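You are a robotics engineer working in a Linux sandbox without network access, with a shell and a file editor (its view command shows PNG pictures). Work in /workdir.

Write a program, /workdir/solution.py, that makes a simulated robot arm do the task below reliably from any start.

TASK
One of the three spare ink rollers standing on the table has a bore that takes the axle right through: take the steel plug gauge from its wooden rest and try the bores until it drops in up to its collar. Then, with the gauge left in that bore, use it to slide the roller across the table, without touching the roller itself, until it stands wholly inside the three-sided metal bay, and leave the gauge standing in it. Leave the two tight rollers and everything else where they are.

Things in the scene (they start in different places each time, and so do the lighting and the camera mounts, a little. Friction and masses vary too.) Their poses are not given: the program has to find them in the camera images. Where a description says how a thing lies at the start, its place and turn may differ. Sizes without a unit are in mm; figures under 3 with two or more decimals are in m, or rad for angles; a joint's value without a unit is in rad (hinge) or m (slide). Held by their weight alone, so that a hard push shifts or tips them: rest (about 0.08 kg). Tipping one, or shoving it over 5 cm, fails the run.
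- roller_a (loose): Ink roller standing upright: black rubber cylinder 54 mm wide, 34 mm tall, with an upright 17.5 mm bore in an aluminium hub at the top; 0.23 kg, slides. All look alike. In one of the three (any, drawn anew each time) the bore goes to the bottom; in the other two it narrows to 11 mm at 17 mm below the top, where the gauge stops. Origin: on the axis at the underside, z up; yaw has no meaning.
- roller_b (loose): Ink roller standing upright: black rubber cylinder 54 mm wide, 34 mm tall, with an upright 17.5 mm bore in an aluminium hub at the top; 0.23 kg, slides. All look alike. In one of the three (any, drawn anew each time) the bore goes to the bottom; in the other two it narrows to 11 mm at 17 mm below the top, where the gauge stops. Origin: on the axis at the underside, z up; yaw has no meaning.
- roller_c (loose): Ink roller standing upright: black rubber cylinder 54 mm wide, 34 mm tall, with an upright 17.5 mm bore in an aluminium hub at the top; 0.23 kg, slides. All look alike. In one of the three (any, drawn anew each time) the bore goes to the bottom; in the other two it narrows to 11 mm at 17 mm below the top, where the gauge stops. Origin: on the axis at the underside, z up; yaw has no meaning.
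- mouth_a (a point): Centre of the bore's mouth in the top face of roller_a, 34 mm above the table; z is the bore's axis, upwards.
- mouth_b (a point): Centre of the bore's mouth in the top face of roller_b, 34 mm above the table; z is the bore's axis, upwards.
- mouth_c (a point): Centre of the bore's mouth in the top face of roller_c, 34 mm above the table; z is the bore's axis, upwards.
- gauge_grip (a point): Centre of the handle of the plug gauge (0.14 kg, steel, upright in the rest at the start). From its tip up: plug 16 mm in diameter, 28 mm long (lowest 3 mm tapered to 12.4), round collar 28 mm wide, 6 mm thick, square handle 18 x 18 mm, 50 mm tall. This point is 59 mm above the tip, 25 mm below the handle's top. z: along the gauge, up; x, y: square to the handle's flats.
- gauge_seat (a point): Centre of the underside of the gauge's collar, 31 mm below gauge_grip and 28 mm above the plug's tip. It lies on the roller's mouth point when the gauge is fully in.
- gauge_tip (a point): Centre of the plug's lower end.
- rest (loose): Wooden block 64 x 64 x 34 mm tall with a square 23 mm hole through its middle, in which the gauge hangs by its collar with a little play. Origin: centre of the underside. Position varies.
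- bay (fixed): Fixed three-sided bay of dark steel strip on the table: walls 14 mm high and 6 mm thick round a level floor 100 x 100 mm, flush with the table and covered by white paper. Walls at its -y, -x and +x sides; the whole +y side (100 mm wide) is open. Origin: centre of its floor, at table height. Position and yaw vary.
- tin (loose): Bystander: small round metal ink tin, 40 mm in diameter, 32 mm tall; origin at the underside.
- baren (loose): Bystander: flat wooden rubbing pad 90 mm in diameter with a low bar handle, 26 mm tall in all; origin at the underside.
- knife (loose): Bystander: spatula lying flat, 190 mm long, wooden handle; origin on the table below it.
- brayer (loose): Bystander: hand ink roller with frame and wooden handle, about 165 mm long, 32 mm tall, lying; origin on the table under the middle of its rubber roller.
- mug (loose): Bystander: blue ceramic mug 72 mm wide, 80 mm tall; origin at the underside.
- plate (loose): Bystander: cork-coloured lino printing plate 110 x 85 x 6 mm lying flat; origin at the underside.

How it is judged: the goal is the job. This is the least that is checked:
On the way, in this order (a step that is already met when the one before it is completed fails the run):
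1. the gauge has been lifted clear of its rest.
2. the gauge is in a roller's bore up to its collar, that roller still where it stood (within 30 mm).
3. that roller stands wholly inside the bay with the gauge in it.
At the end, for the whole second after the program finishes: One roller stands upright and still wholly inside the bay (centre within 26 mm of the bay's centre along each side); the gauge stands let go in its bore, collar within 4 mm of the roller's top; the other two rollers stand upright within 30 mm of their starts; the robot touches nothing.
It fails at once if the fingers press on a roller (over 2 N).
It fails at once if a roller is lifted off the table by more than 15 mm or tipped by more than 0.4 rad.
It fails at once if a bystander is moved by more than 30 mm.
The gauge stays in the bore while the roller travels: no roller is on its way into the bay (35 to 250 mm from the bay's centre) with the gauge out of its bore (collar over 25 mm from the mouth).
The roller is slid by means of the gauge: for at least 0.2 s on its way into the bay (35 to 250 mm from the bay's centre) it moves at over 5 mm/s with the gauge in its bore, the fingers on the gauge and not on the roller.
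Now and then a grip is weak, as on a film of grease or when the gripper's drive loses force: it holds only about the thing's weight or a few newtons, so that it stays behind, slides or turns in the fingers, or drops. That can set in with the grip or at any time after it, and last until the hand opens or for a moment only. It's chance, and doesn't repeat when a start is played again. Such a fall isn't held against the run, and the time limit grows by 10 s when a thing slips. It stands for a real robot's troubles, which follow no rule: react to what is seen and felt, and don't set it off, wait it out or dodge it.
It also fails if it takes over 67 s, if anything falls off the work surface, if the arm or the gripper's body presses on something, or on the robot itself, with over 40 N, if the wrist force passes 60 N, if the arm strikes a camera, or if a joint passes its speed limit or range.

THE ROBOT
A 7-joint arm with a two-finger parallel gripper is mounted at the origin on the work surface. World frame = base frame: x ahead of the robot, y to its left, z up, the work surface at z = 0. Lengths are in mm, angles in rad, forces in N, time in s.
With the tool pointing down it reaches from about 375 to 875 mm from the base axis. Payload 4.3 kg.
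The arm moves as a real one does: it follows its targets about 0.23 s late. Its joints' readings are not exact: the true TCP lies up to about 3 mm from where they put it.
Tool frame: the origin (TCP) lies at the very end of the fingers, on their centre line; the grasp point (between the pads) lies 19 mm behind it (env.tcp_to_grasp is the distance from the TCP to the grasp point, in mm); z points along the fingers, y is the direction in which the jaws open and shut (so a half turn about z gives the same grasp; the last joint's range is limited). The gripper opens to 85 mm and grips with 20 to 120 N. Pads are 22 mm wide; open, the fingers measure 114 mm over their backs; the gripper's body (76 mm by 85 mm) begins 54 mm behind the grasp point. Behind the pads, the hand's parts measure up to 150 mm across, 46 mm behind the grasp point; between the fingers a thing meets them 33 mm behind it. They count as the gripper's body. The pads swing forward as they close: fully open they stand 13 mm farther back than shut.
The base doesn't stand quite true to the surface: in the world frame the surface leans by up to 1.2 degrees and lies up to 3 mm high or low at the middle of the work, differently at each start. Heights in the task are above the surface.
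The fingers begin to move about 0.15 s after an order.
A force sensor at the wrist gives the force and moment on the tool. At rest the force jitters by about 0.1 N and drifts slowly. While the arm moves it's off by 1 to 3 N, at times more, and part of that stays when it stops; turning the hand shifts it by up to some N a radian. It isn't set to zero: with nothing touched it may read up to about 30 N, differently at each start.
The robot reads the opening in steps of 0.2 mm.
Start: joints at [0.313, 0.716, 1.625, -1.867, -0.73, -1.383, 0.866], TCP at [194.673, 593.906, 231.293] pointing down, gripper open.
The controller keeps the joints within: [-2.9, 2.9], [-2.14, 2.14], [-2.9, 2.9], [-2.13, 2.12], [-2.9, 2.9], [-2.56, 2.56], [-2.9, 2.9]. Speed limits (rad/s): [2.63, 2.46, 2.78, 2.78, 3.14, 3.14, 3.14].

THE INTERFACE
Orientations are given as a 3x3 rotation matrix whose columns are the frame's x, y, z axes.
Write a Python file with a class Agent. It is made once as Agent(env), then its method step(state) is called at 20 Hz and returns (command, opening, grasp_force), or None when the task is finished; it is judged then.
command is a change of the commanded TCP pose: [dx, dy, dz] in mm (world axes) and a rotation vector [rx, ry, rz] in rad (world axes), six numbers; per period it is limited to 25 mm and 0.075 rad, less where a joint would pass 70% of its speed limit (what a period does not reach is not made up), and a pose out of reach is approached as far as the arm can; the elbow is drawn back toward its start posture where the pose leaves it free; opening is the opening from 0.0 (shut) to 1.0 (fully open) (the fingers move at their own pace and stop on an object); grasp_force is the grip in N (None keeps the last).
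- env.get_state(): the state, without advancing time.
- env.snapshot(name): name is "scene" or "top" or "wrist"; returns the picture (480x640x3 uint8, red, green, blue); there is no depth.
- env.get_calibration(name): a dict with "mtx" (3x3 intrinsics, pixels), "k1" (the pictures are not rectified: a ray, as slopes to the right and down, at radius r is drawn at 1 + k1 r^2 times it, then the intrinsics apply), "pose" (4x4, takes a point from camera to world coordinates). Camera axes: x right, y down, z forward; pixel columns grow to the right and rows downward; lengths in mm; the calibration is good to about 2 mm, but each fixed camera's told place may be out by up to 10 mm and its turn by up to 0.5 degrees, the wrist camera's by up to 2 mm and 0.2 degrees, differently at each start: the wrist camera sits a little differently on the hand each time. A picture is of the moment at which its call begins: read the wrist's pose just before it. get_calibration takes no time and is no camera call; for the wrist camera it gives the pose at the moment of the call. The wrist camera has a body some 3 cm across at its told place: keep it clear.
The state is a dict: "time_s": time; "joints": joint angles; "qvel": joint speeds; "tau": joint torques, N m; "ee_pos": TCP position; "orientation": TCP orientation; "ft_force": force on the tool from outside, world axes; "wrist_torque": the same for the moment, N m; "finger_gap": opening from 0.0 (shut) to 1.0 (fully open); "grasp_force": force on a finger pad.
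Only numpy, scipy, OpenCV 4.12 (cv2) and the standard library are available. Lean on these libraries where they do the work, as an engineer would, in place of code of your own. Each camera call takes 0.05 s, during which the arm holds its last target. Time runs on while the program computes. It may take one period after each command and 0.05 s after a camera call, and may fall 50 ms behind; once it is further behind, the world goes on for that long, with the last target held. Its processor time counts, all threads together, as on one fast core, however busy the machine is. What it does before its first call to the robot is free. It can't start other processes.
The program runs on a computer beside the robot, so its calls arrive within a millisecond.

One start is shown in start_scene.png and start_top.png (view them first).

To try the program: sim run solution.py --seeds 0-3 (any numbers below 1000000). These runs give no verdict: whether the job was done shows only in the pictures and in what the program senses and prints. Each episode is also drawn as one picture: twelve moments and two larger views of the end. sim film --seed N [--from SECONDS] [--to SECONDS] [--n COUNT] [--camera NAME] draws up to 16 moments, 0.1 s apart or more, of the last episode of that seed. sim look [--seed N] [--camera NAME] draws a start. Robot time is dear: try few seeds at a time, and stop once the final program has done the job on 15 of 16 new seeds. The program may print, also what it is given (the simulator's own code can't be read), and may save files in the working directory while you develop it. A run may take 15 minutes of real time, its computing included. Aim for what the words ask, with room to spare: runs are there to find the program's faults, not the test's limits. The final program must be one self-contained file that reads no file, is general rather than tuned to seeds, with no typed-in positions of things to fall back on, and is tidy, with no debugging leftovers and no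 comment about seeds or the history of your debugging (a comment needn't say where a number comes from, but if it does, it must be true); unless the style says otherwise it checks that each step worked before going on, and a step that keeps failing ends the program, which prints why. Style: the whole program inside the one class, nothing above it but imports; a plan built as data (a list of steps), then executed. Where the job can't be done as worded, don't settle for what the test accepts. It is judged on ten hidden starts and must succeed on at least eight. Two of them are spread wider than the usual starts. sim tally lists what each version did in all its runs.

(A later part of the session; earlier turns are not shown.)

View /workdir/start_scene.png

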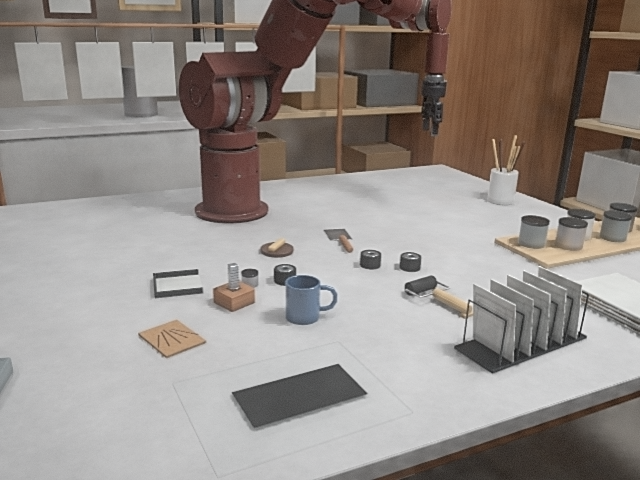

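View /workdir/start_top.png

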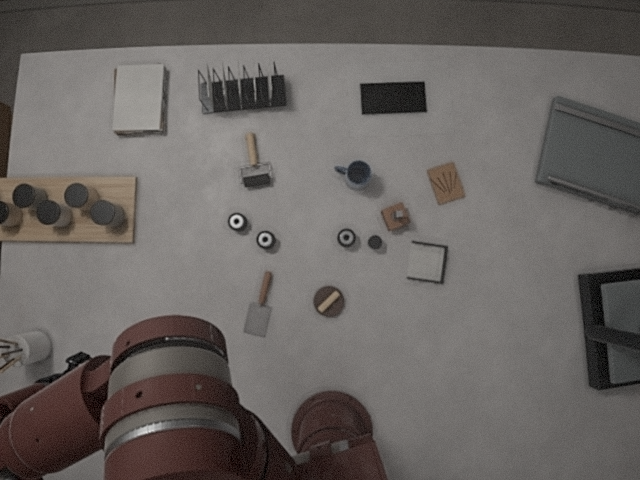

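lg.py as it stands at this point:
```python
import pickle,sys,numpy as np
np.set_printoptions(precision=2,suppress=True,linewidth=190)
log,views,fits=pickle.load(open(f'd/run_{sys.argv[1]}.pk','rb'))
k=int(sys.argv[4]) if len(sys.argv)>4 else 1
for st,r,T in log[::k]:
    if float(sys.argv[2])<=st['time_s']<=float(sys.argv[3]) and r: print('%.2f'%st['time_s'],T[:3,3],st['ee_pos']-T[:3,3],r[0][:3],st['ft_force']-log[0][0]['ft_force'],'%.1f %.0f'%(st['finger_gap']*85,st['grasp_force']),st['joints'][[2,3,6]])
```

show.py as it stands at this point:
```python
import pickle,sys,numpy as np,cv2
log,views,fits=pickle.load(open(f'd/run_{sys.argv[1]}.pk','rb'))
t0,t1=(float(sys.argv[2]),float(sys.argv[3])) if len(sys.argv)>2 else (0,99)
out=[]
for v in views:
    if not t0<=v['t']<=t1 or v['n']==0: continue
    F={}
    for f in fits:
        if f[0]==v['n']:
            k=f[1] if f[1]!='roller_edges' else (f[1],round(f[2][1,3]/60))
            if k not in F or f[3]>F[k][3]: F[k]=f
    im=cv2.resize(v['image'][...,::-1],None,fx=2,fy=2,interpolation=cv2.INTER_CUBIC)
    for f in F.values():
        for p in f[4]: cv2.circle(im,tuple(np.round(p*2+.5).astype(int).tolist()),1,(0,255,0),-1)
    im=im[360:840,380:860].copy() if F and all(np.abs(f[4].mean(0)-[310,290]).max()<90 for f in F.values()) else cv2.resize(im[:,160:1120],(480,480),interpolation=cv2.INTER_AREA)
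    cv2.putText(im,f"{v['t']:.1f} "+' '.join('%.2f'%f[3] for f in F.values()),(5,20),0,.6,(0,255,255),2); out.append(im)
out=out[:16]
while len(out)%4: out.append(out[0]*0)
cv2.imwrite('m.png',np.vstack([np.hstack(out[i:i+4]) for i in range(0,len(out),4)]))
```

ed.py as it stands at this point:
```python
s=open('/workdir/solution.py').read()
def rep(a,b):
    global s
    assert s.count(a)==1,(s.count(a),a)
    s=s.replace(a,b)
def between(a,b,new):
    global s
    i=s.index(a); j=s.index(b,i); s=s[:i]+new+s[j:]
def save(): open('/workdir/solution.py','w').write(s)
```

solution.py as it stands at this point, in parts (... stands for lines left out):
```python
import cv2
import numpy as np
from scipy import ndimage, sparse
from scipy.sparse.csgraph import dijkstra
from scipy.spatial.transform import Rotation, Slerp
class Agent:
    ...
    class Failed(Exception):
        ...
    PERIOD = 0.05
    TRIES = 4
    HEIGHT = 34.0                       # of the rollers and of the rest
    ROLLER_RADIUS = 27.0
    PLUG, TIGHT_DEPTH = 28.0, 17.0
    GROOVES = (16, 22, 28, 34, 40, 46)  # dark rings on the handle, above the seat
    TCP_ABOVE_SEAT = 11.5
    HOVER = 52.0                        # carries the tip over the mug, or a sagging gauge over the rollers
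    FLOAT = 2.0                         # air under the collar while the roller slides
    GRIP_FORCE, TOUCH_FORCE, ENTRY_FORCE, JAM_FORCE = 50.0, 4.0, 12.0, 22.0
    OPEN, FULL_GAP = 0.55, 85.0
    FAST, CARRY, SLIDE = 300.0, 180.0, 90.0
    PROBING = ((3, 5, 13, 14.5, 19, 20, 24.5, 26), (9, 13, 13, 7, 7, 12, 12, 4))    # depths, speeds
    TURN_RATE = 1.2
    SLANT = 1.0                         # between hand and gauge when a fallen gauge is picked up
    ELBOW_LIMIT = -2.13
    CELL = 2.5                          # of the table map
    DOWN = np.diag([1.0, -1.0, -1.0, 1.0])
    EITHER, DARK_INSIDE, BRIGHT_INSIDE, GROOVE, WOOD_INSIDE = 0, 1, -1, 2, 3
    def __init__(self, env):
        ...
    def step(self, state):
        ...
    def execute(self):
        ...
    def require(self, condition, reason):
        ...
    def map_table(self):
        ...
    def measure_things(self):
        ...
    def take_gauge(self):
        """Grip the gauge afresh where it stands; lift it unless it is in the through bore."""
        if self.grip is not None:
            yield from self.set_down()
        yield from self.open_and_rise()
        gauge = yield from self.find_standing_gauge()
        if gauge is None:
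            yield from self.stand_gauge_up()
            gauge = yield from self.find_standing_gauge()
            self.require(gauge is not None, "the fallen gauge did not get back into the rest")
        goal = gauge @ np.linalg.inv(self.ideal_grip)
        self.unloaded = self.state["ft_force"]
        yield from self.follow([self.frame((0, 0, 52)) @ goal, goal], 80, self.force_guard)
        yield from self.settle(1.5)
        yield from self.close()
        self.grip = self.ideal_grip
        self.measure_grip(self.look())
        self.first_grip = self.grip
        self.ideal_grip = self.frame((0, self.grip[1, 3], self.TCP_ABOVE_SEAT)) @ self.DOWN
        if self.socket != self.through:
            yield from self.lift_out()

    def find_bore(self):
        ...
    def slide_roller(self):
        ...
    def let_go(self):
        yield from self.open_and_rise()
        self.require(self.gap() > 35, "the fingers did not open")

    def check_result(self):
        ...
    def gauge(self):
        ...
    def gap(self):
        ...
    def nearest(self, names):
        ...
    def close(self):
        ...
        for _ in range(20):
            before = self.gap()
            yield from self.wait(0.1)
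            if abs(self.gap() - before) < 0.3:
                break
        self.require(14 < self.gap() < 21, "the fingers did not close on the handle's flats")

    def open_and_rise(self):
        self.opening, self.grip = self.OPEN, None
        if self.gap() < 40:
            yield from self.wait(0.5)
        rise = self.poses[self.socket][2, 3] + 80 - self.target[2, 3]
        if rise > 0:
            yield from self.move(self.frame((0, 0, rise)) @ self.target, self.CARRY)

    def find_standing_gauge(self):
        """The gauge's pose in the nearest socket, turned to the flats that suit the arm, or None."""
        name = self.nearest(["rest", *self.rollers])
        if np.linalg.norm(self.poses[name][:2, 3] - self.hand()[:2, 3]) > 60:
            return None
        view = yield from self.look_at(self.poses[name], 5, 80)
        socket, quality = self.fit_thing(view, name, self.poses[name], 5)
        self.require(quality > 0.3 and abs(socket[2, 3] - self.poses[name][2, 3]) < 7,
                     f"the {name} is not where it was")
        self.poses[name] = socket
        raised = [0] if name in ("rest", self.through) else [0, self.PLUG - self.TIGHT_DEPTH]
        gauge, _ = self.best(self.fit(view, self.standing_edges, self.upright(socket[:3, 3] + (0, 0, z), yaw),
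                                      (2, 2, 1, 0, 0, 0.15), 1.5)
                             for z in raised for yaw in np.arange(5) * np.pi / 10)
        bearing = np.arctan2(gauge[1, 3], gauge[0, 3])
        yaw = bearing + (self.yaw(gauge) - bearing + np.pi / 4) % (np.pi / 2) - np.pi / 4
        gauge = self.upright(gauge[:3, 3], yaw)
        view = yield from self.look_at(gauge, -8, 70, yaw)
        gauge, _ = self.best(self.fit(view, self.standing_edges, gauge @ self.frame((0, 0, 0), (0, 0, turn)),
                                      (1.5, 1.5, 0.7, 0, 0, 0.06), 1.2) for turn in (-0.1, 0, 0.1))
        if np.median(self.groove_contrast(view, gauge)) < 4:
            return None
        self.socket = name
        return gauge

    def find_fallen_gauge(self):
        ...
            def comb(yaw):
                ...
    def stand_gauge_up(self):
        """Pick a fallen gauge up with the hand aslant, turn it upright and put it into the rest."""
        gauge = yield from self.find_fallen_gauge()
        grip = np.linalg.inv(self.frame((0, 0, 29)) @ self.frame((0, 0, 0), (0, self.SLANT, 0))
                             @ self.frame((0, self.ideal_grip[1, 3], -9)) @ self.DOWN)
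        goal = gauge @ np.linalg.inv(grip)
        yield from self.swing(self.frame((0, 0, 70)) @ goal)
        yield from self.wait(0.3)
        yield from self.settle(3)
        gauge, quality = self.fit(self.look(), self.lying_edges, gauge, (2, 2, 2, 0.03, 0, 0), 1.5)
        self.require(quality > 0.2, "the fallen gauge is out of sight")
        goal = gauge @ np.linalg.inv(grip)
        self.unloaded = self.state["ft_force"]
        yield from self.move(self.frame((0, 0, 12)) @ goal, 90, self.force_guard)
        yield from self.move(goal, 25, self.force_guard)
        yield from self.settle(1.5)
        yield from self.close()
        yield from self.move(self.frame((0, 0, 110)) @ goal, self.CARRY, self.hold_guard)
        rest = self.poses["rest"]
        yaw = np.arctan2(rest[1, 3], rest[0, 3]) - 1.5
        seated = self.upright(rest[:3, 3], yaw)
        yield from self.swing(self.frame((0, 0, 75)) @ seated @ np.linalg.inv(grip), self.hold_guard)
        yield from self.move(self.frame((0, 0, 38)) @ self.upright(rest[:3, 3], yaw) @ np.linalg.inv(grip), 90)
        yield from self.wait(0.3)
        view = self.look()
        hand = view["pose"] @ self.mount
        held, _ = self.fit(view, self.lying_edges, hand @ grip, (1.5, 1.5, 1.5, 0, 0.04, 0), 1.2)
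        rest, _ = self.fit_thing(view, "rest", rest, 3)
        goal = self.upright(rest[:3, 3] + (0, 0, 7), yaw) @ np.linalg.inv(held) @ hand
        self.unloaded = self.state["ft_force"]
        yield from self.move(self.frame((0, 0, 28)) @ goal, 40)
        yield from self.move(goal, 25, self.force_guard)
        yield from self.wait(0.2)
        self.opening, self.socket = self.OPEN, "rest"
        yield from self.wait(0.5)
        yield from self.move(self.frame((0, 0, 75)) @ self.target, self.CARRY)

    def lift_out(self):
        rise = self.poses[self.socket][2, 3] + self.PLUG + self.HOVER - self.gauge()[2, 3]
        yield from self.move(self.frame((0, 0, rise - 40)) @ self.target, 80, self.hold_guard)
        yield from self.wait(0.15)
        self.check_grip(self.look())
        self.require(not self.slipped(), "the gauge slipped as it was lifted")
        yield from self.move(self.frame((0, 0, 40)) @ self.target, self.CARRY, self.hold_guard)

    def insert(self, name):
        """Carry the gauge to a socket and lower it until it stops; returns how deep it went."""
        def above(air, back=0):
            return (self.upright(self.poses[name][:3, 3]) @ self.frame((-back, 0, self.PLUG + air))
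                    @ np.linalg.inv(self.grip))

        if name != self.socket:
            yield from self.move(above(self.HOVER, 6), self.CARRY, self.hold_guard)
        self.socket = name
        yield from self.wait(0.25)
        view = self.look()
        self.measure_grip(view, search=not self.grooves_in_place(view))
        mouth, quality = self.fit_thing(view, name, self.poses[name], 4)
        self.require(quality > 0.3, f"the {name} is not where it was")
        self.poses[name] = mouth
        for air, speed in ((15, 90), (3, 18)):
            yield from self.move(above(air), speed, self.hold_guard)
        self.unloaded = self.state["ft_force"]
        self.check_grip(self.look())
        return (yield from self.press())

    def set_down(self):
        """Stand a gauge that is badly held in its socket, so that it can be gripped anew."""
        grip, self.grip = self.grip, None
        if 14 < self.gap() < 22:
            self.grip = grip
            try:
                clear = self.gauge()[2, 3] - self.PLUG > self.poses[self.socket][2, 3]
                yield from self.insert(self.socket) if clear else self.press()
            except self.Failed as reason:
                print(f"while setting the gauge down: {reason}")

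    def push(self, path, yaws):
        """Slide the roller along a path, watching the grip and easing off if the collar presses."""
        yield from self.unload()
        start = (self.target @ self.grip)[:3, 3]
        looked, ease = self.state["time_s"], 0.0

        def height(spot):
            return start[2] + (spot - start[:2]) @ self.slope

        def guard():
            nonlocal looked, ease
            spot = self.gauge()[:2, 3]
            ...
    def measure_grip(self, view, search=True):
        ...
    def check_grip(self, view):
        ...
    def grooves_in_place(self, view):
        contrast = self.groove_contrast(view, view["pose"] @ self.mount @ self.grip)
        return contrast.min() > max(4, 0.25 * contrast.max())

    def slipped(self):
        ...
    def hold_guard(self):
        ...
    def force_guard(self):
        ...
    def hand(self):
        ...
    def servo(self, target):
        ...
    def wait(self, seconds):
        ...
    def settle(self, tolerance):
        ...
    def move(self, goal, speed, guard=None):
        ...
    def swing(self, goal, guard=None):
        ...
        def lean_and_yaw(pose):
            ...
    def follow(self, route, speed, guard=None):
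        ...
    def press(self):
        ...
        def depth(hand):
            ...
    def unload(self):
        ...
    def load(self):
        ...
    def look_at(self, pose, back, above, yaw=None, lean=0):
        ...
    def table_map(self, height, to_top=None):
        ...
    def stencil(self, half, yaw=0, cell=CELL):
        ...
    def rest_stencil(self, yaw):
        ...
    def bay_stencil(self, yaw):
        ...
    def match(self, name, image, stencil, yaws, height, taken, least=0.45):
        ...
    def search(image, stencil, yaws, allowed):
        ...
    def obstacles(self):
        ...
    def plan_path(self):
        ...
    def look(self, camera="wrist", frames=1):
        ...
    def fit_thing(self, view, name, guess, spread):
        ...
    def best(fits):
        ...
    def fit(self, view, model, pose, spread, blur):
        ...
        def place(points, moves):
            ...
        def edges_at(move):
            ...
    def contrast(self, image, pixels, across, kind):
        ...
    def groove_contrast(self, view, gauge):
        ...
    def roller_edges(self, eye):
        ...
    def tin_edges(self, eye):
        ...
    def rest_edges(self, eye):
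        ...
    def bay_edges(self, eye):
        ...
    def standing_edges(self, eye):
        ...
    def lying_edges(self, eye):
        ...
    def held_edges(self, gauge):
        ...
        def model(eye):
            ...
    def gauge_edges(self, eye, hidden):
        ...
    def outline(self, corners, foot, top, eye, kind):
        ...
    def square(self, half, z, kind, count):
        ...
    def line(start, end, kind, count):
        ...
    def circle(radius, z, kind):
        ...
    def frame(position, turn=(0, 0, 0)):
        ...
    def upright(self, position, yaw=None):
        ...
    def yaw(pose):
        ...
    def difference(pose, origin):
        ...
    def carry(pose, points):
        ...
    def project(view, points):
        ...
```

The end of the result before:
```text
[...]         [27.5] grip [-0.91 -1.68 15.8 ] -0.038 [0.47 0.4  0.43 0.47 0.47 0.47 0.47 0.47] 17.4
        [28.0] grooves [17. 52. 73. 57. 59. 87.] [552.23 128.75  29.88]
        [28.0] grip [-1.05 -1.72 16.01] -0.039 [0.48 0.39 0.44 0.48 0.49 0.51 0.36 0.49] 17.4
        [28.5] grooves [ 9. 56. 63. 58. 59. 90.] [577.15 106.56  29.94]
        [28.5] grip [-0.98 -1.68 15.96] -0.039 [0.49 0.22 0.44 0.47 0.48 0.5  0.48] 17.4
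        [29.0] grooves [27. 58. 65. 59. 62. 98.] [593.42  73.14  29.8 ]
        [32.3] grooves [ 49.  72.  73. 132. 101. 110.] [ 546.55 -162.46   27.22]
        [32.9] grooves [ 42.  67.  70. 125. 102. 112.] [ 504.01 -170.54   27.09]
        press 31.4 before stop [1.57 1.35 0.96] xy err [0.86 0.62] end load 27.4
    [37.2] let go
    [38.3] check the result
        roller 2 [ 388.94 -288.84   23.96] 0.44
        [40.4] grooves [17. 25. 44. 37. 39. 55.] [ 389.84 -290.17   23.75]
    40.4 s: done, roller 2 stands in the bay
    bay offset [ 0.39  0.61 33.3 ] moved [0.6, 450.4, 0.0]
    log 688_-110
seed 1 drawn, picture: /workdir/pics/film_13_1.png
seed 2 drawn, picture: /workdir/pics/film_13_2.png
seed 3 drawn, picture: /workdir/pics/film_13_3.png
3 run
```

```bash
cd /workdir; python3 lg.py 688_-110 25.8 27.5; echo; python3 lg.py 678_-175 27.9 29.2; echo; python3 lg.py 678_-175 10.6 12.2 2; echo; python3 lg.py 658_-72 17.8 19.2 2; python3 show.py 688_-110 21 29.1
```

View /workdir/m.png

View /workdir/pics/film_13_3.png

```text
25.82 [536.99 136.05  43.08] [-0.17 -0.05  1.27] [ 0.   0.  -0.2] [ 0.56 -0.41 -1.31] 17.4 49 [ 0.56 -2.    0.58]
25.87 [536.99 136.05  42.88] [-0.16 -0.04  1.19] [ 0.   0.  -0.2] [ 0.29 -0.73 -1.25] 17.4 49 [ 0.56 -2.    0.58]
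25.92 [536.99 136.05  42.68] [-0.13 -0.03  1.16] [ 0.   0.  -0.2] [ 0.29 -0.53 -1.12] 17.4 49 [ 0.56 -2.    0.58]
25.97 [536.99 136.05  42.48] [-0.09 -0.02  1.16] [ 0.   0.  -0.2] [ 0.38 -0.52 -1.34] 17.4 49 [ 0.56 -2.    0.58]
26.02 [536.99 136.05  45.48] [-0.06 -0.02 -2.  ] [0. 0. 3.] [-1.5  -0.09  6.45] 17.4 50 [ 0.56 -2.    0.58]
26.07 [536.99 136.05  48.38] [-0.03 -0.04 -5.  ] [0.   0.   2.89] [-3.21  0.36 14.31] 17.4 51 [ 0.56 -2.    0.58]
26.17 [536.99 136.05  48.38] [-0.02 -0.03 -5.01] [ 0.    0.   -0.01] [-3.22  0.26 15.13] 17.4 51 [ 0.56 -2.    0.58]
26.22 [536.99 136.05  48.38] [-0.02 -0.03 -5.01] [0.   0.   0.03] [-3.27  0.23 15.09] 17.4 51 [ 0.56 -2.    0.58]
26.27 [536.99 136.05  48.38] [ 0.   -0.04 -4.96] [-0.    0.    0.07] [-3.26  0.46 10.36] 17.4 51 [ 0.56 -2.    0.58]
26.32 [536.99 136.05  45.38] [ 0.15 -0.05 -1.73] [-0.    0.   -2.92] [ 0.24 -0.25 -1.29] 17.4 50 [ 0.56 -2.    0.58]
26.37 [536.99 136.07  45.38] [ 0.37 -0.08 -1.35] [-0.    0.02  0.08] [ 0.39 -0.51 -1.85] 17.4 49 [ 0.56 -2.    0.58]
26.42 [537.01 136.1   45.38] [ 0.32 -0.06 -0.9 ] [0.   0.03 0.07] [ 0.71 -0.2  -1.91] 17.4 49 [ 0.56 -2.    0.58]
26.47 [537.02 136.14  45.38] [-0.04  0.   -0.54] [0.02 0.04 0.07] [ 0.9  -0.78 -2.08] 17.4 49 [ 0.56 -2.    0.57]
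26.52 [537.05 136.2   45.38] [-0.27  0.34 -0.27] [0.03 0.05 0.02] [-0.23 -1.24 -2.26] 17.4 49 [ 0.56 -2.    0.57]
26.57 [537.08 136.27  45.38] [-0.34  0.93 -0.09] [0.04 0.05 0.01] [-0.05 -1.25 -1.55] 17.4 49 [ 0.56 -2.    0.56]
26.62 [537.12 136.36  45.38] [-0.62  1.54 -0.02] [0.05 0.04 0.01] [ 1.29 -0.91 -1.85] 17.4 49 [ 0.56 -2.    0.55]
26.67 [537.16 136.45  45.38] [-0.86  1.79 -0.  ] [0.05 0.04 0.  ] [ 0.96 -0.74 -1.57] 17.4 49 [ 0.57 -2.    0.54]
26.72 [537.19 136.54  45.38] [-0.8   1.69  0.02] [0.05 0.04 0.  ] [ 0.15 -0.62 -1.66] 17.4 49 [ 0.58 -2.    0.51]
26.77 [537.23 136.63  45.38] [-0.67  1.49  0.05] [0.05 0.04 0.  ] [ 0.65 -0.28 -2.17] 17.4 49 [ 0.59 -2.01  0.48]
26.82 [537.27 136.72  45.38] [-0.64  1.35  0.09] [ 0.05  0.05 -0.  ] [ 1.03 -0.52 -1.32] 17.4 49 [ 0.6  -2.01  0.45]
26.87 [537.31 136.81  45.38] [-0.68  1.31  0.15] [ 0.05  0.05 -0.  ] [ 0.19 -0.21 -1.68] 17.4 49 [ 0.61 -2.02  0.41]
26.92 [537.34 136.89  45.38] [-0.71  1.32  0.25] [ 0.05  0.05 -0.  ] [ 0.22  0.2  -2.65] 17.4 49 [ 0.62 -2.02  0.37]
27.11 [537.38 136.98  45.38] [-0.53  1.49  0.85] [ 0.05  0.05 -0.02] [ 0.54 -1.46 -2.49] 17.4 49 [ 0.66 -2.04  0.24]
27.16 [537.42 137.07  45.38] [-0.5   1.28  0.95] [ 0.05  0.05 -0.02] [-0.48 -0.71 -1.85] 17.4 49 [ 0.67 -2.04  0.22]
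27.21 [537.46 137.16  45.38] [-0.3   0.87  1.1 ] [ 0.04  0.06 -0.03] [-0.8  -0.08 -2.58] 17.4 49 [ 0.68 -2.04  0.19]
27.26 [537.49 137.25  45.38] [-0.01  0.42  1.31] [ 0.03  0.07 -0.03] [-1.73  0.78 -3.58] 17.4 49 [ 0.68 -2.04  0.16]
27.31 [537.53 137.34  45.38] [0.27 0.16 1.58] [ 0.03  0.08 -0.04] [-1.48  0.65 -2.34] 17.4 49 [ 0.69 -2.05  0.12]
27.36 [537.57 137.43  45.38] [0.47 0.19 1.88] [ 0.02  0.08 -0.04] [-1.14  0.03 -1.88] 17.4 49 [ 0.7  -2.05  0.08]
27.41 [539.24 136.99  45.4 ] [-1.1   0.91  2.1 ] [ 1.65 -0.45 -0.02] [-0.09  0.47 -2.27] 17.4 49 [ 0.72 -2.06  0.04]
27.46 [543.53 135.68  45.47] [-5.4   2.5   2.14] [ 4.28 -1.34  0.01] [ 0.31 -0.88 -2.76] 17.4 49 [ 0.73 -2.06 -0.  ]

27.90 [606.07  32.74  43.85] [ 0.01 -0.01  1.18] [-0.   0.  -0.2] [-0.25 -0.24 -0.96] 17.4 50 [ 1.38 -2.05  1.04]
27.95 [606.07  32.74  43.65] [ 0.04 -0.02  1.18] [-0.   0.  -0.2] [-0.3  -0.09 -1.09] 17.4 50 [ 1.38 -2.05  1.04]
28.00 [606.07  32.74  46.65] [ 0.06 -0.03 -2.  ] [-0.  0.  3.] [-1.16 -0.02  5.26] 17.4 51 [ 1.38 -2.05  1.04]
28.05 [606.07  32.74  49.53] [ 0.12 -0.01 -5.  ] [-0.    0.    2.88] [-3.63 -0.69 13.83] 17.4 52 [ 1.38 -2.05  1.04]
28.22 [606.07  32.74  46.53] [ 0.13 -0.   -2.04] [-0.    0.   -2.96] [-0.31 -0.91  0.17] 17.7 12 [ 1.38 -2.05  1.04]
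28.27 [606.06  32.74  46.53] [ 0.14 -0.   -2.05] [-0.02  0.    0.08] [-0.37 -0.71  0.13] 17.7 11 [ 1.38 -2.05  1.04]
28.32 [606.03  32.74  46.53] [ 0.16 -0.01 -2.05] [-0.03  0.    0.09] [-0.15 -0.89  0.22] 17.7 11 [ 1.38 -2.05  1.04]
28.37 [605.99  32.75  46.53] [-0.01  0.05 -2.04] [-0.04  0.01  0.1 ] [ 0.26 -0.96  0.04] 17.7 11 [ 1.38 -2.05  1.04]
28.42 [605.93  32.76  46.53] [-0.34  0.14 -1.92] [-0.04  0.01  0.06] [ 0.1  -0.55 -0.42] 17.7 11 [ 1.38 -2.05  1.04]
28.47 [605.87  32.77  46.53] [-0.61  0.13 -1.6 ] [-0.05  0.01  0.04] [ 0.3  -0.33 -1.38] 17.7 11 [ 1.38 -2.05  1.05]
28.52 [605.79  32.78  46.53] [-0.63  0.1  -0.98] [-0.06  0.01  0.03] [ 0.35 -0.31 -1.25] 17.7 11 [ 1.38 -2.05  1.07]
28.57 [605.71  32.8   46.53] [-0.25  0.52 -0.21] [-0.07 -0.    0.  ] [ 0.2  -0.8  -0.91] 17.7 11 [ 1.38 -2.05  1.09]
28.62 [605.63  32.81  46.53] [0.1  0.96 0.31] [-0.08 -0.01 -0.01] [ 0.62 -1.12 -1.52] 17.7 11 [ 1.38 -2.05  1.11]
28.67 [605.55  32.82  46.53] [0.07 1.05 0.42] [-0.07 -0.01 -0.01] [ 0.93 -2.04 -0.65] 17.7 11 [ 1.37 -2.05  1.15]
28.72 [605.47  32.84  46.93] [-0.16  0.93 -0.07] [-0.07 -0.01  0.39] [ 4.   -0.86 12.54] 17.2 55 [ 1.37 -2.05  1.19]
28.77 [605.39  32.85  47.33] [-0.33  0.78 -0.55] [-0.06 -0.01  0.39] [ 4.61 -1.74 18.19] 17.2 56 [ 1.36 -2.05  1.23]
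28.82 [605.31  32.86  47.73] [-0.47  0.6  -0.95] [-0.06 -0.    0.4 ] [ 8.27 -2.46 16.53] 17.2 56 [ 1.35 -2.05  1.28]
28.98 [605.23  32.88  47.73] [-2.16  0.28 -0.85] [-0.02  0.01  0.01] [2.27 1.39 3.27] 17.2 54 [ 1.33 -2.05  1.42]
29.02 [605.15  32.89  47.73] [-2.56  0.02 -0.8 ] [-0.01  0.01  0.01] [ 0.77 -0.14  0.26] 17.2 54 [ 1.32 -2.05  1.45]
29.07 [605.07  32.91  47.73] [-2.72  0.02 -0.77] [-0.01  0.01  0.01] [ 2.33 -1.49  0.26] 17.2 54 [ 1.32 -2.05  1.48]
29.12 [604.99  32.92  47.73] [-2.7   0.25 -0.8 ] [-0.01  0.01  0.01] [ 1.11 -2.06  1.19] 17.2 54 [ 1.31 -2.05  1.52]
29.18 [604.9   32.93  48.13] [-2.67  0.46 -1.26] [-0.01  0.    0.42] [ 1.25 -2.76  5.62] 17.2 54 [ 1.3  -2.05  1.57]

10.67 [ 668.13 -176.89   41.23] [ 0.17  0.32 -0.22] [-0.   -0.01  0.01] [-2.36  0.72 23.74] 17.4 53 [ 1.3  -1.78  0.77]
10.87 [ 668.13 -176.89   43.13] [ 0.13  0.33 -2.52] [-0.   -0.01  1.28] [-0.32 -0.94  1.03] 17.9 10 [ 1.3  -1.78  0.77]
10.97 [ 668.13 -176.89   47.57] [ 0.07  0.54 -7.23] [-0.   -0.01  2.57] [-0.47 -0.69 -0.07] 17.9 7 [ 1.3  -1.78  0.77]
11.07 [ 668.13 -176.89   54.54] [  0.87   1.61 -13.44] [-0.02 -0.04  3.83] [-0.68 -0.7  -0.26] 17.9 6 [ 1.31 -1.78  0.77]
11.17 [ 668.13 -176.89   62.14] [  0.9    2.59 -18.84] [-0.02 -0.06  3.86] [-0.4  -0.2  -0.88] 17.9 6 [ 1.31 -1.78  0.77]
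11.27 [ 668.13 -176.89   69.75] [ -0.49   3.39 -21.5 ] [ 0.01 -0.08  3.87] [-0.33 -0.05 -1.2 ] 17.9 6 [ 1.32 -1.78  0.77]
11.37 [ 668.13 -176.89   76.72] [ -1.42   2.75 -20.9 ] [ 0.04 -0.06  3.21] [-0.58 -0.98 -1.09] 17.9 5 [ 1.33 -1.78  0.76]
11.47 [ 668.13 -176.89   81.15] [ -1.99   1.56 -17.05] [ 0.05 -0.03  1.91] [ 0.07 -0.07 -0.32] 17.9 4 [ 1.34 -1.78  0.76]
11.57 [ 668.13 -176.89   83.06] [ -1.51   0.59 -11.23] [ 0.03 -0.01  0.63] [-0.07 -0.4  -1.48] 16.7 55 [ 1.35 -1.78  0.75]
11.67 [ 668.13 -176.89   83.06] [-0.24 -0.2  -5.26] [ 0.    0.01 -0.02] [-0.03 -0.03 -1.73] 16.7 55 [ 1.35 -1.78  0.75]
11.77 [ 668.13 -176.89   82.41] [ 0.31 -0.48 -1.4 ] [-0.01  0.01 -0.66] [ 0.06 -0.01 -0.73] 16.7 55 [ 1.36 -1.77  0.75]

17.89 [541.12 105.12  56.93] [ 0.52 -0.02  3.33] [-0.01  0.   -0.47] [-0.19  0.57 -0.89] 17.7 24 [ 0.84 -2.12  0.78]
17.99 [541.12 105.12  56.21] [ 0.5  -0.03  2.79] [-0.01  0.   -0.35] [-0.66  0.16 -1.31] 17.7 24 [ 0.83 -2.12  0.78]
18.09 [541.12 105.12  55.51] [ 0.45 -0.05  2.33] [-0.01  0.   -0.35] [-0.27 -0.13 -1.22] 17.7 24 [ 0.83 -2.12  0.78]
18.19 [541.12 105.12  54.81] [ 0.41 -0.02  2.11] [-0.01  0.   -0.35] [-0.3  -0.01 -0.86] 17.7 24 [ 0.83 -2.12  0.78]
18.29 [541.12 105.12  54.11] [0.44 0.02 2.06] [-0.01 -0.   -0.35] [-0.46 -0.1  -0.88] 17.7 24 [ 0.83 -2.12  0.79]
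18.39 [541.12 105.12  53.41] [0.53 0.04 2.12] [-0.01 -0.   -0.35] [-0.17 -0.08  2.54] 17.7 24 [ 0.82 -2.12  0.79]
18.49 [541.12 105.12  52.71] [0.55 0.03 2.15] [-0.01 -0.   -0.36] [-0.87  0.27  2.84] 17.7 24 [ 0.82 -2.12  0.79]
18.59 [541.12 105.12  52.01] [0.49 0.01 2.1 ] [-0.01 -0.   -0.35] [-0.7   0.45  2.37] 17.7 24 [ 0.82 -2.12  0.79]
18.69 [541.12 105.12  51.05] [ 0.43 -0.    2.28] [-0.01  0.   -0.54] [-0.27  0.01  2.71] 17.7 24 [ 0.82 -2.12  0.79]
18.79 [541.12 105.12  49.85] [ 0.38 -0.    2.71] [-0.01  0.   -0.6 ] [-0.64  0.3   2.64] 17.7 24 [ 0.82 -2.12  0.79]
18.89 [541.12 105.12  53.73] [ 0.43  0.   -2.  ] [-0.01 -0.    4.48] [-1.16 -0.09 13.18] 17.2 55 [ 0.81 -2.12  0.79]
19.10 [541.12 105.12  53.34] [ 0.5   0.06 -2.21] [-0.01 -0.    0.03] [-1.71  1.42 24.56] 17.2 57 [ 0.81 -2.12  0.79]
```

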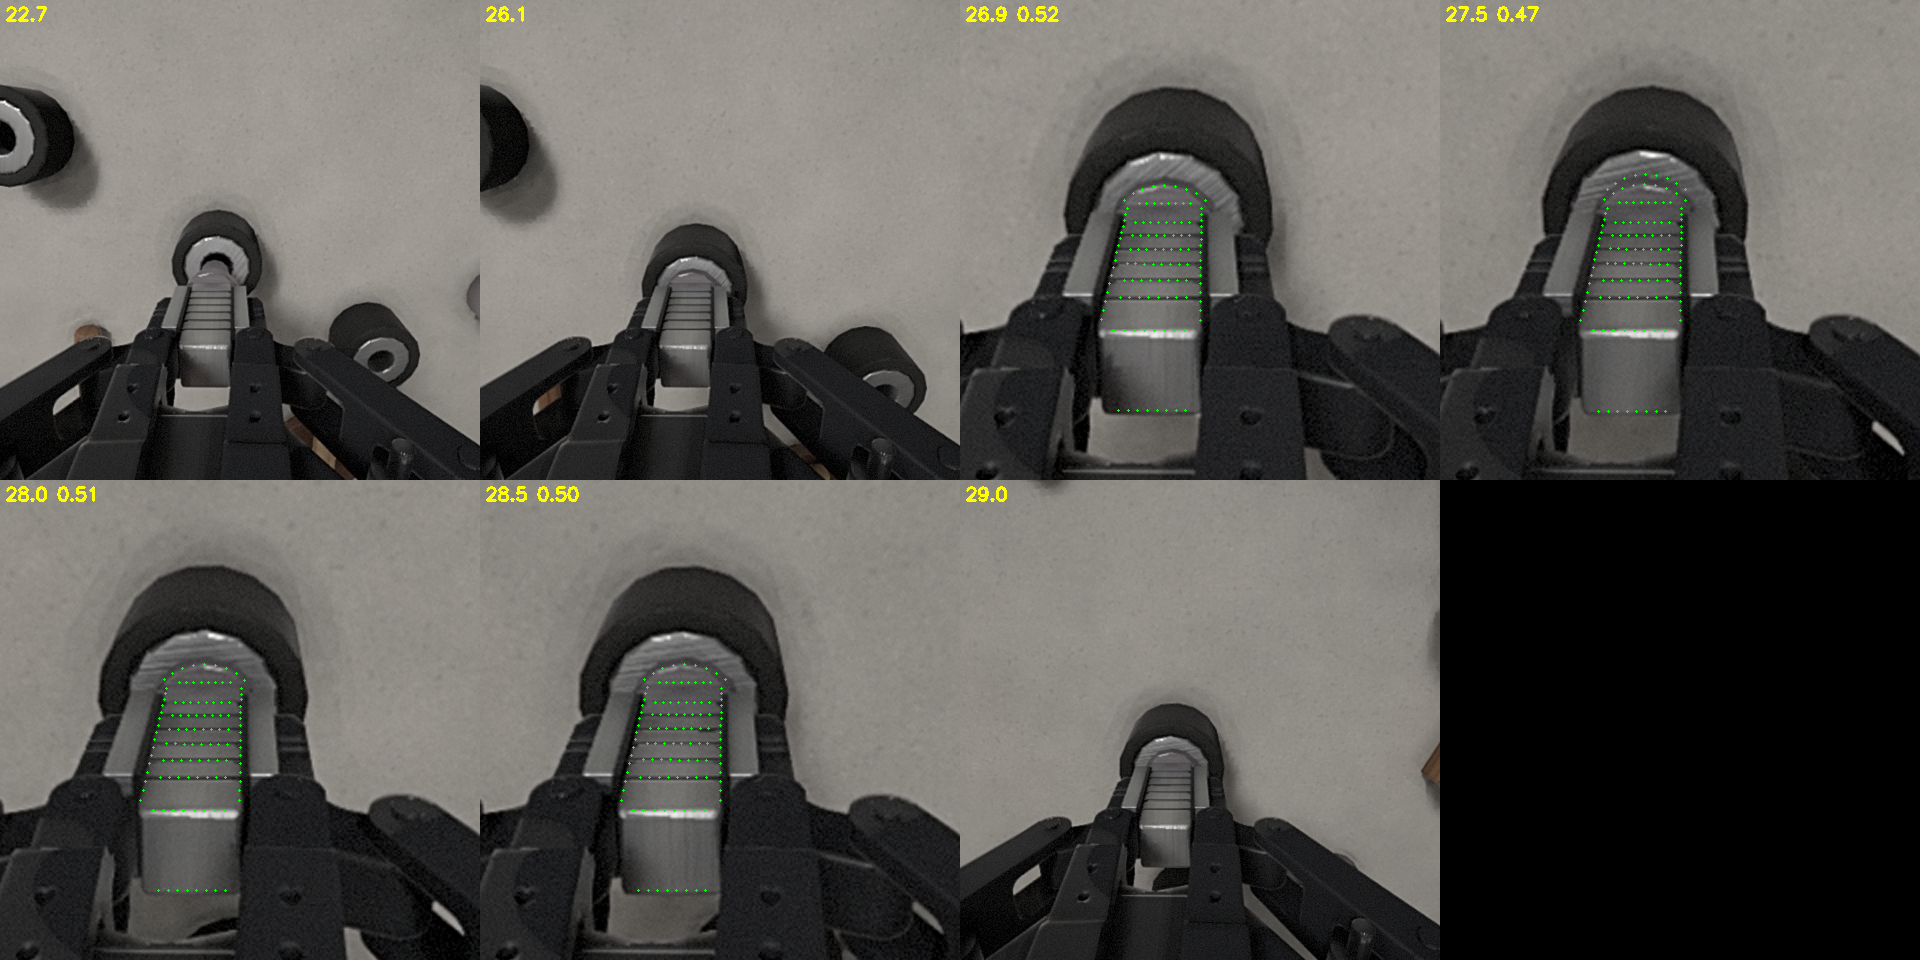

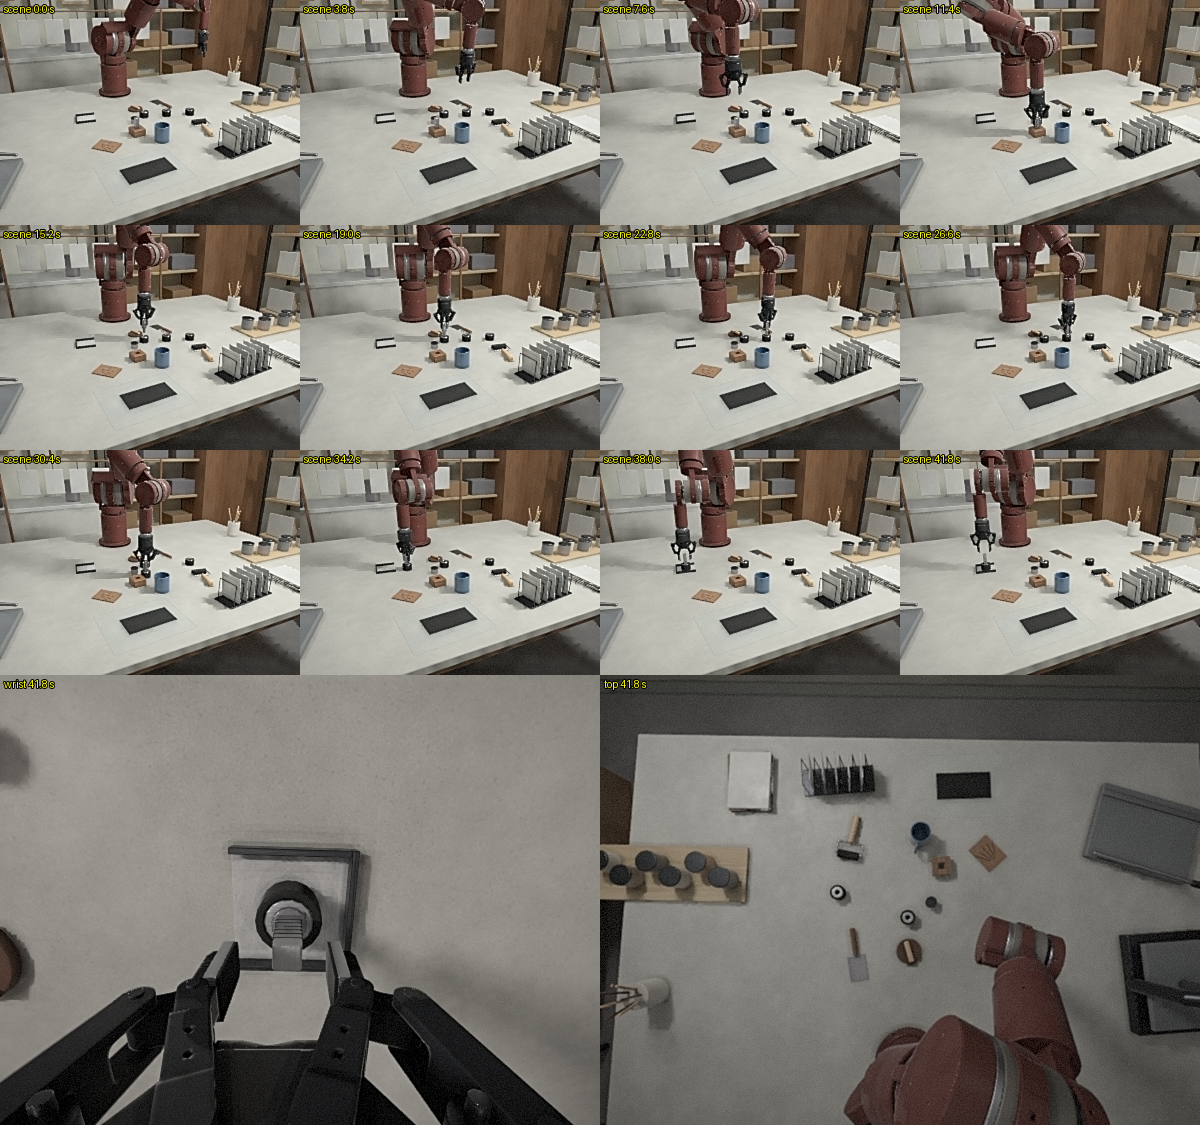

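```bash
cd /workdir; python3 - <<'E'
from ed import *
between('''        if self.grip is not None:
            yield from self.set_down()''','''        yield from self.settle(1.5)
        yield from self.close()
        self.grip = self.ideal''','''        gauge = yield from self.set_down()
        yield from self.open()
        route = []
        if gauge is None:
            yield from self.rise()
            gauge = yield from self.find_standing_gauge()
            if gauge is None:
                yield from self.stand_gauge_up()
                gauge = yield from self.find_standing_gauge()
                self.require(gauge is not None, "the fallen gauge did not get back into the rest")
            route = [self.frame((0, 0, 52)) @ gauge]
        self.unloaded = self.state["ft_force"]
        yield from self.follow([pose @ np.linalg.inv(self.ideal_grip) for pose in route + [gauge]],
                               80, self.force_guard)
        yield from self.wait(0.2)
''')
between("    def open_and_rise(","    def find_standing_gauge",'''    def open(self):
        self.opening, self.grip = self.OPEN, None
        for _ in range(20):
            if self.gap() < 40:
                yield self.servo(self.target)
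        self.require(self.gap() >= 40, "the fingers did not open")

    def rise(self):
        rise = self.poses[self.socket][2, 3] + 80 - self.target[2, 3]
        if rise > 0:
            yield from self.move(self.frame((0, 0, rise)) @ self.target, self.CARRY)

''')
rep('''        yield from self.open_and_rise()
        self.require(self.gap() > 35, "the fingers did not open")
''','''        yield from self.open()
        yield from self.rise()
''')
rep('''        self.opening, self.socket = self.OPEN, "rest"
        yield from self.wait(0.5)
''','''        yield from self.open()
        self.socket = "rest"
''')
between("    def set_down(","    def push(",'''    def set_down(self):
        """Stand a badly held gauge in its socket; returns its pose there, if that is known."""
        if self.grip is None or not 14 < self.gap() < 22:
            return None
        try:
            yield from self.wait(0.25)
            self.check_grip(self.look())
            if self.gauge()[2, 3] - self.PLUG > self.poses[self.socket][2, 3]:
                depth = yield from self.insert(self.socket)
            else:
                depth = yield from self.press()
            self.require(depth > self.TIGHT_DEPTH - 5, "it does not go in")
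        except self.Failed as reason:
            print(f"setting the gauge down failed: {reason}")
            return None
        return self.upright(self.gauge()[:3, 3], self.yaw(self.gauge()))

''')
between("    def lift_out(","    def insert(",'''    def lift_out(self):
        def guard():
            self.hold_guard()
            self.require(self.state["grasp_force"] > 0.65 * self.GRIP_FORCE, "the grip is weak")

        rise = self.poses[self.socket][2, 3] + self.PLUG + self.HOVER - self.gauge()[2, 3]
        yield from self.move(self.frame((0, 0, rise - 40)) @ self.target, 80, guard)
        yield from self.wait(0.15)
        self.check_grip(self.look())
        self.require(not self.slipped(), "the gauge slipped as it was lifted")
        yield from self.move(self.frame((0, 0, 40)) @ self.target, self.CARRY, self.hold_guard)

''')
rep("contrast.min() > max(4, 0.25 * contrast.max())","contrast.min() > max(5, 0.12 * np.median(contrast))")
rep("        for air, speed in ((15, 90), (3, 18)):\n            yield from self.move(above(air), speed, self.hold_guard)\n",
"        for air, speed in ((15, 90), (3, 18)):\n            if air == 3 or self.gauge()[2, 3] > above(air)[2, 3] - self.grip[2, 3]:\n                yield from self.move(above(air), speed, self.hold_guard)\n")
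rep("            if air == 3 or self.gauge()[2, 3] > above(air)[2, 3] - self.grip[2, 3]:\n                yield from self.move(above(air), speed, self.hold_guard)\n","            yield from self.move(above(air), speed, self.hold_guard)\n")
rep("    TRIES = 4\n","    TRIES = 5\n")
save()
E
cat > drop.py <<'E'

Hooked=Agent
class Agent(Hooked):
    drop_t=None; armed=None
    def insert(s,name):
        if s.armed is None: s.armed=(s.state['ee_pos'][:2].copy(),s.poses[name][:2,3])
        return (yield from super().insert(name))
    def step(s,st):
        r=super().step(st)
        if r and s.armed and s.drop_t is None and np.linalg.norm(st['ee_pos'][:2]-s.armed[0])>FRAC*np.linalg.norm(s.armed[1]-s.armed[0]): s.drop_t=st['time_s']
        if r and s.drop_t and st['time_s']<s.drop_t+.45: r=(r[0],.235,r[2])
        return r
FRAC=.2
E
cat solution.py hook.py drop.py > devd.py; sim run devd.py --seeds 4-5
```

```text
seed 4: ran (55.93 s, 1.18 s of it while the program computed)
  peaks (forces smoothed over 0.04 s; joint_speed as a share of its limit): {'wrist_N': 49.04, 'joint_speed': 0.36}
  printed:
    [0.0] map the table
    [0.0] measure the things
        roller 3 [624.16 337.19  30.55] 0.75
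        roller 1 [645.49 180.82  29.52] 0.75
        roller 2 [653.73  55.25  30.05] 0.74
        tin [595.26 -83.6   39.64] 0.69
        bay [ 477.28 -267.82  -10.11] 0.51
        rest [ 666.53 -195.64   31.53] 0.58
    [7.4] take the gauge
        rest [ 667.74 -196.21   35.08] 0.4
        [8.9] grooves [28. 31. 32. 43. 55. 45.] [ 668.52 -196.41   34.44]
        [10.8] grip [-0.76 -1.63 13.77] -0.002 [0.52 0.42 0.51 0.55 0.55 0.55] 17.4
    [12.4] find the through bore
    log 660_-195
    13.8 s: 'find the through bore' failed: the fingers have lost the gauge
    [13.8] take the gauge
        roller 2 [653.95  55.11  30.93] 0.72
        [15.7] grooves [ 0.  1. 12.  0.  0.  0.] [653.59  55.15  42.  ]
        [16.5] grooves [111. 104.  98.  96. 103.  79.] [657.15 -23.26  15.47]
    log 660_-195
    20.2 s: 'take the gauge' failed: the hand has run into something
    [20.2] take the gauge
        roller 2 [654.22  54.55  31.1 ] 0.73
        [24.5] grooves [7. 1. 0. 1. 1. 0.] [661.27  55.88  30.38]
        [25.7] grooves [ 95. 117.  97.  99.  80.  80.] [657.37 -23.26  15.48]
    log 660_-195
    29.3 s: 'take the gauge' failed: the hand has run into something
    [29.3] take the gauge
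        roller 2 [654.31  54.39  31.13] 0.73
        [33.2] grooves [ 5.  0. 15.  0.  0.  0.] [653.86  53.88  42.14]
        [34.0] grooves [107. 104.  94.  86.  97.  76.] [657.51 -23.46  15.63]
    log 660_-195
    37.7 s: 'take the gauge' failed: the hand has run into something
    [37.7] take the gauge
        roller 2 [654.28  54.1   31.12] 0.72
        [41.7] grooves [ 0.  4. 16.  0.  0.  0.] [654.14  54.53  42.1 ]
        [42.5] grooves [102. 102.  91.  84.  87.  73.] [653.04 -21.47  15.43]
    log 660_-195
    46.0 s: 'take the gauge' failed: the hand has run into something
    [46.0] take the gauge
        roller 2 [654.34  54.53  31.41] 0.72
        [50.1] grooves [0. 0. 1. 2. 0. 6.] [658.57  50.4   31.02]
        [50.9] grooves [103. 104.  89.  93.  86.  78.] [655.52 -22.83  15.41]
    log 660_-195
    giving up: 'take the gauge' failed 5 times, last: the hand has run into something
    log 660_-195
seed 5: stopped at 10.60 s: the force at the wrist passed 60 N (10.6 s, 0.19 s of it while the program computed)
  peaks (forces smoothed over 0.04 s; joint_speed as a share of its limit): {'wrist_N': 60.04, 'joint_speed': 0.22}
  printed:
    [0.0] map the table
    [0.0] measure the things
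        roller 3 [609.75 297.66  33.22] 0.77
        roller 2 [615.13 155.7   30.84] 0.77
        roller 1 [659.16  44.44  28.19] 0.77
        tin [576.73 -35.74  33.21] 0.77
        bay [ 508.12 -219.29   -7.44] 0.49
        rest [ 636.21 -113.75   28.  ] 0.64
    [7.0] take the gauge
        rest [ 633.21 -113.47   23.66] 0.49
        [8.8] grooves [36. 49. 44. 52. 76. 55.] [ 634.11 -113.63   23.87]
seed 4 drawn, picture: /workdir/pics/film_15_4.png
seed 5 drawn, picture: /workdir/pics/film_15_5.png
2 run
```

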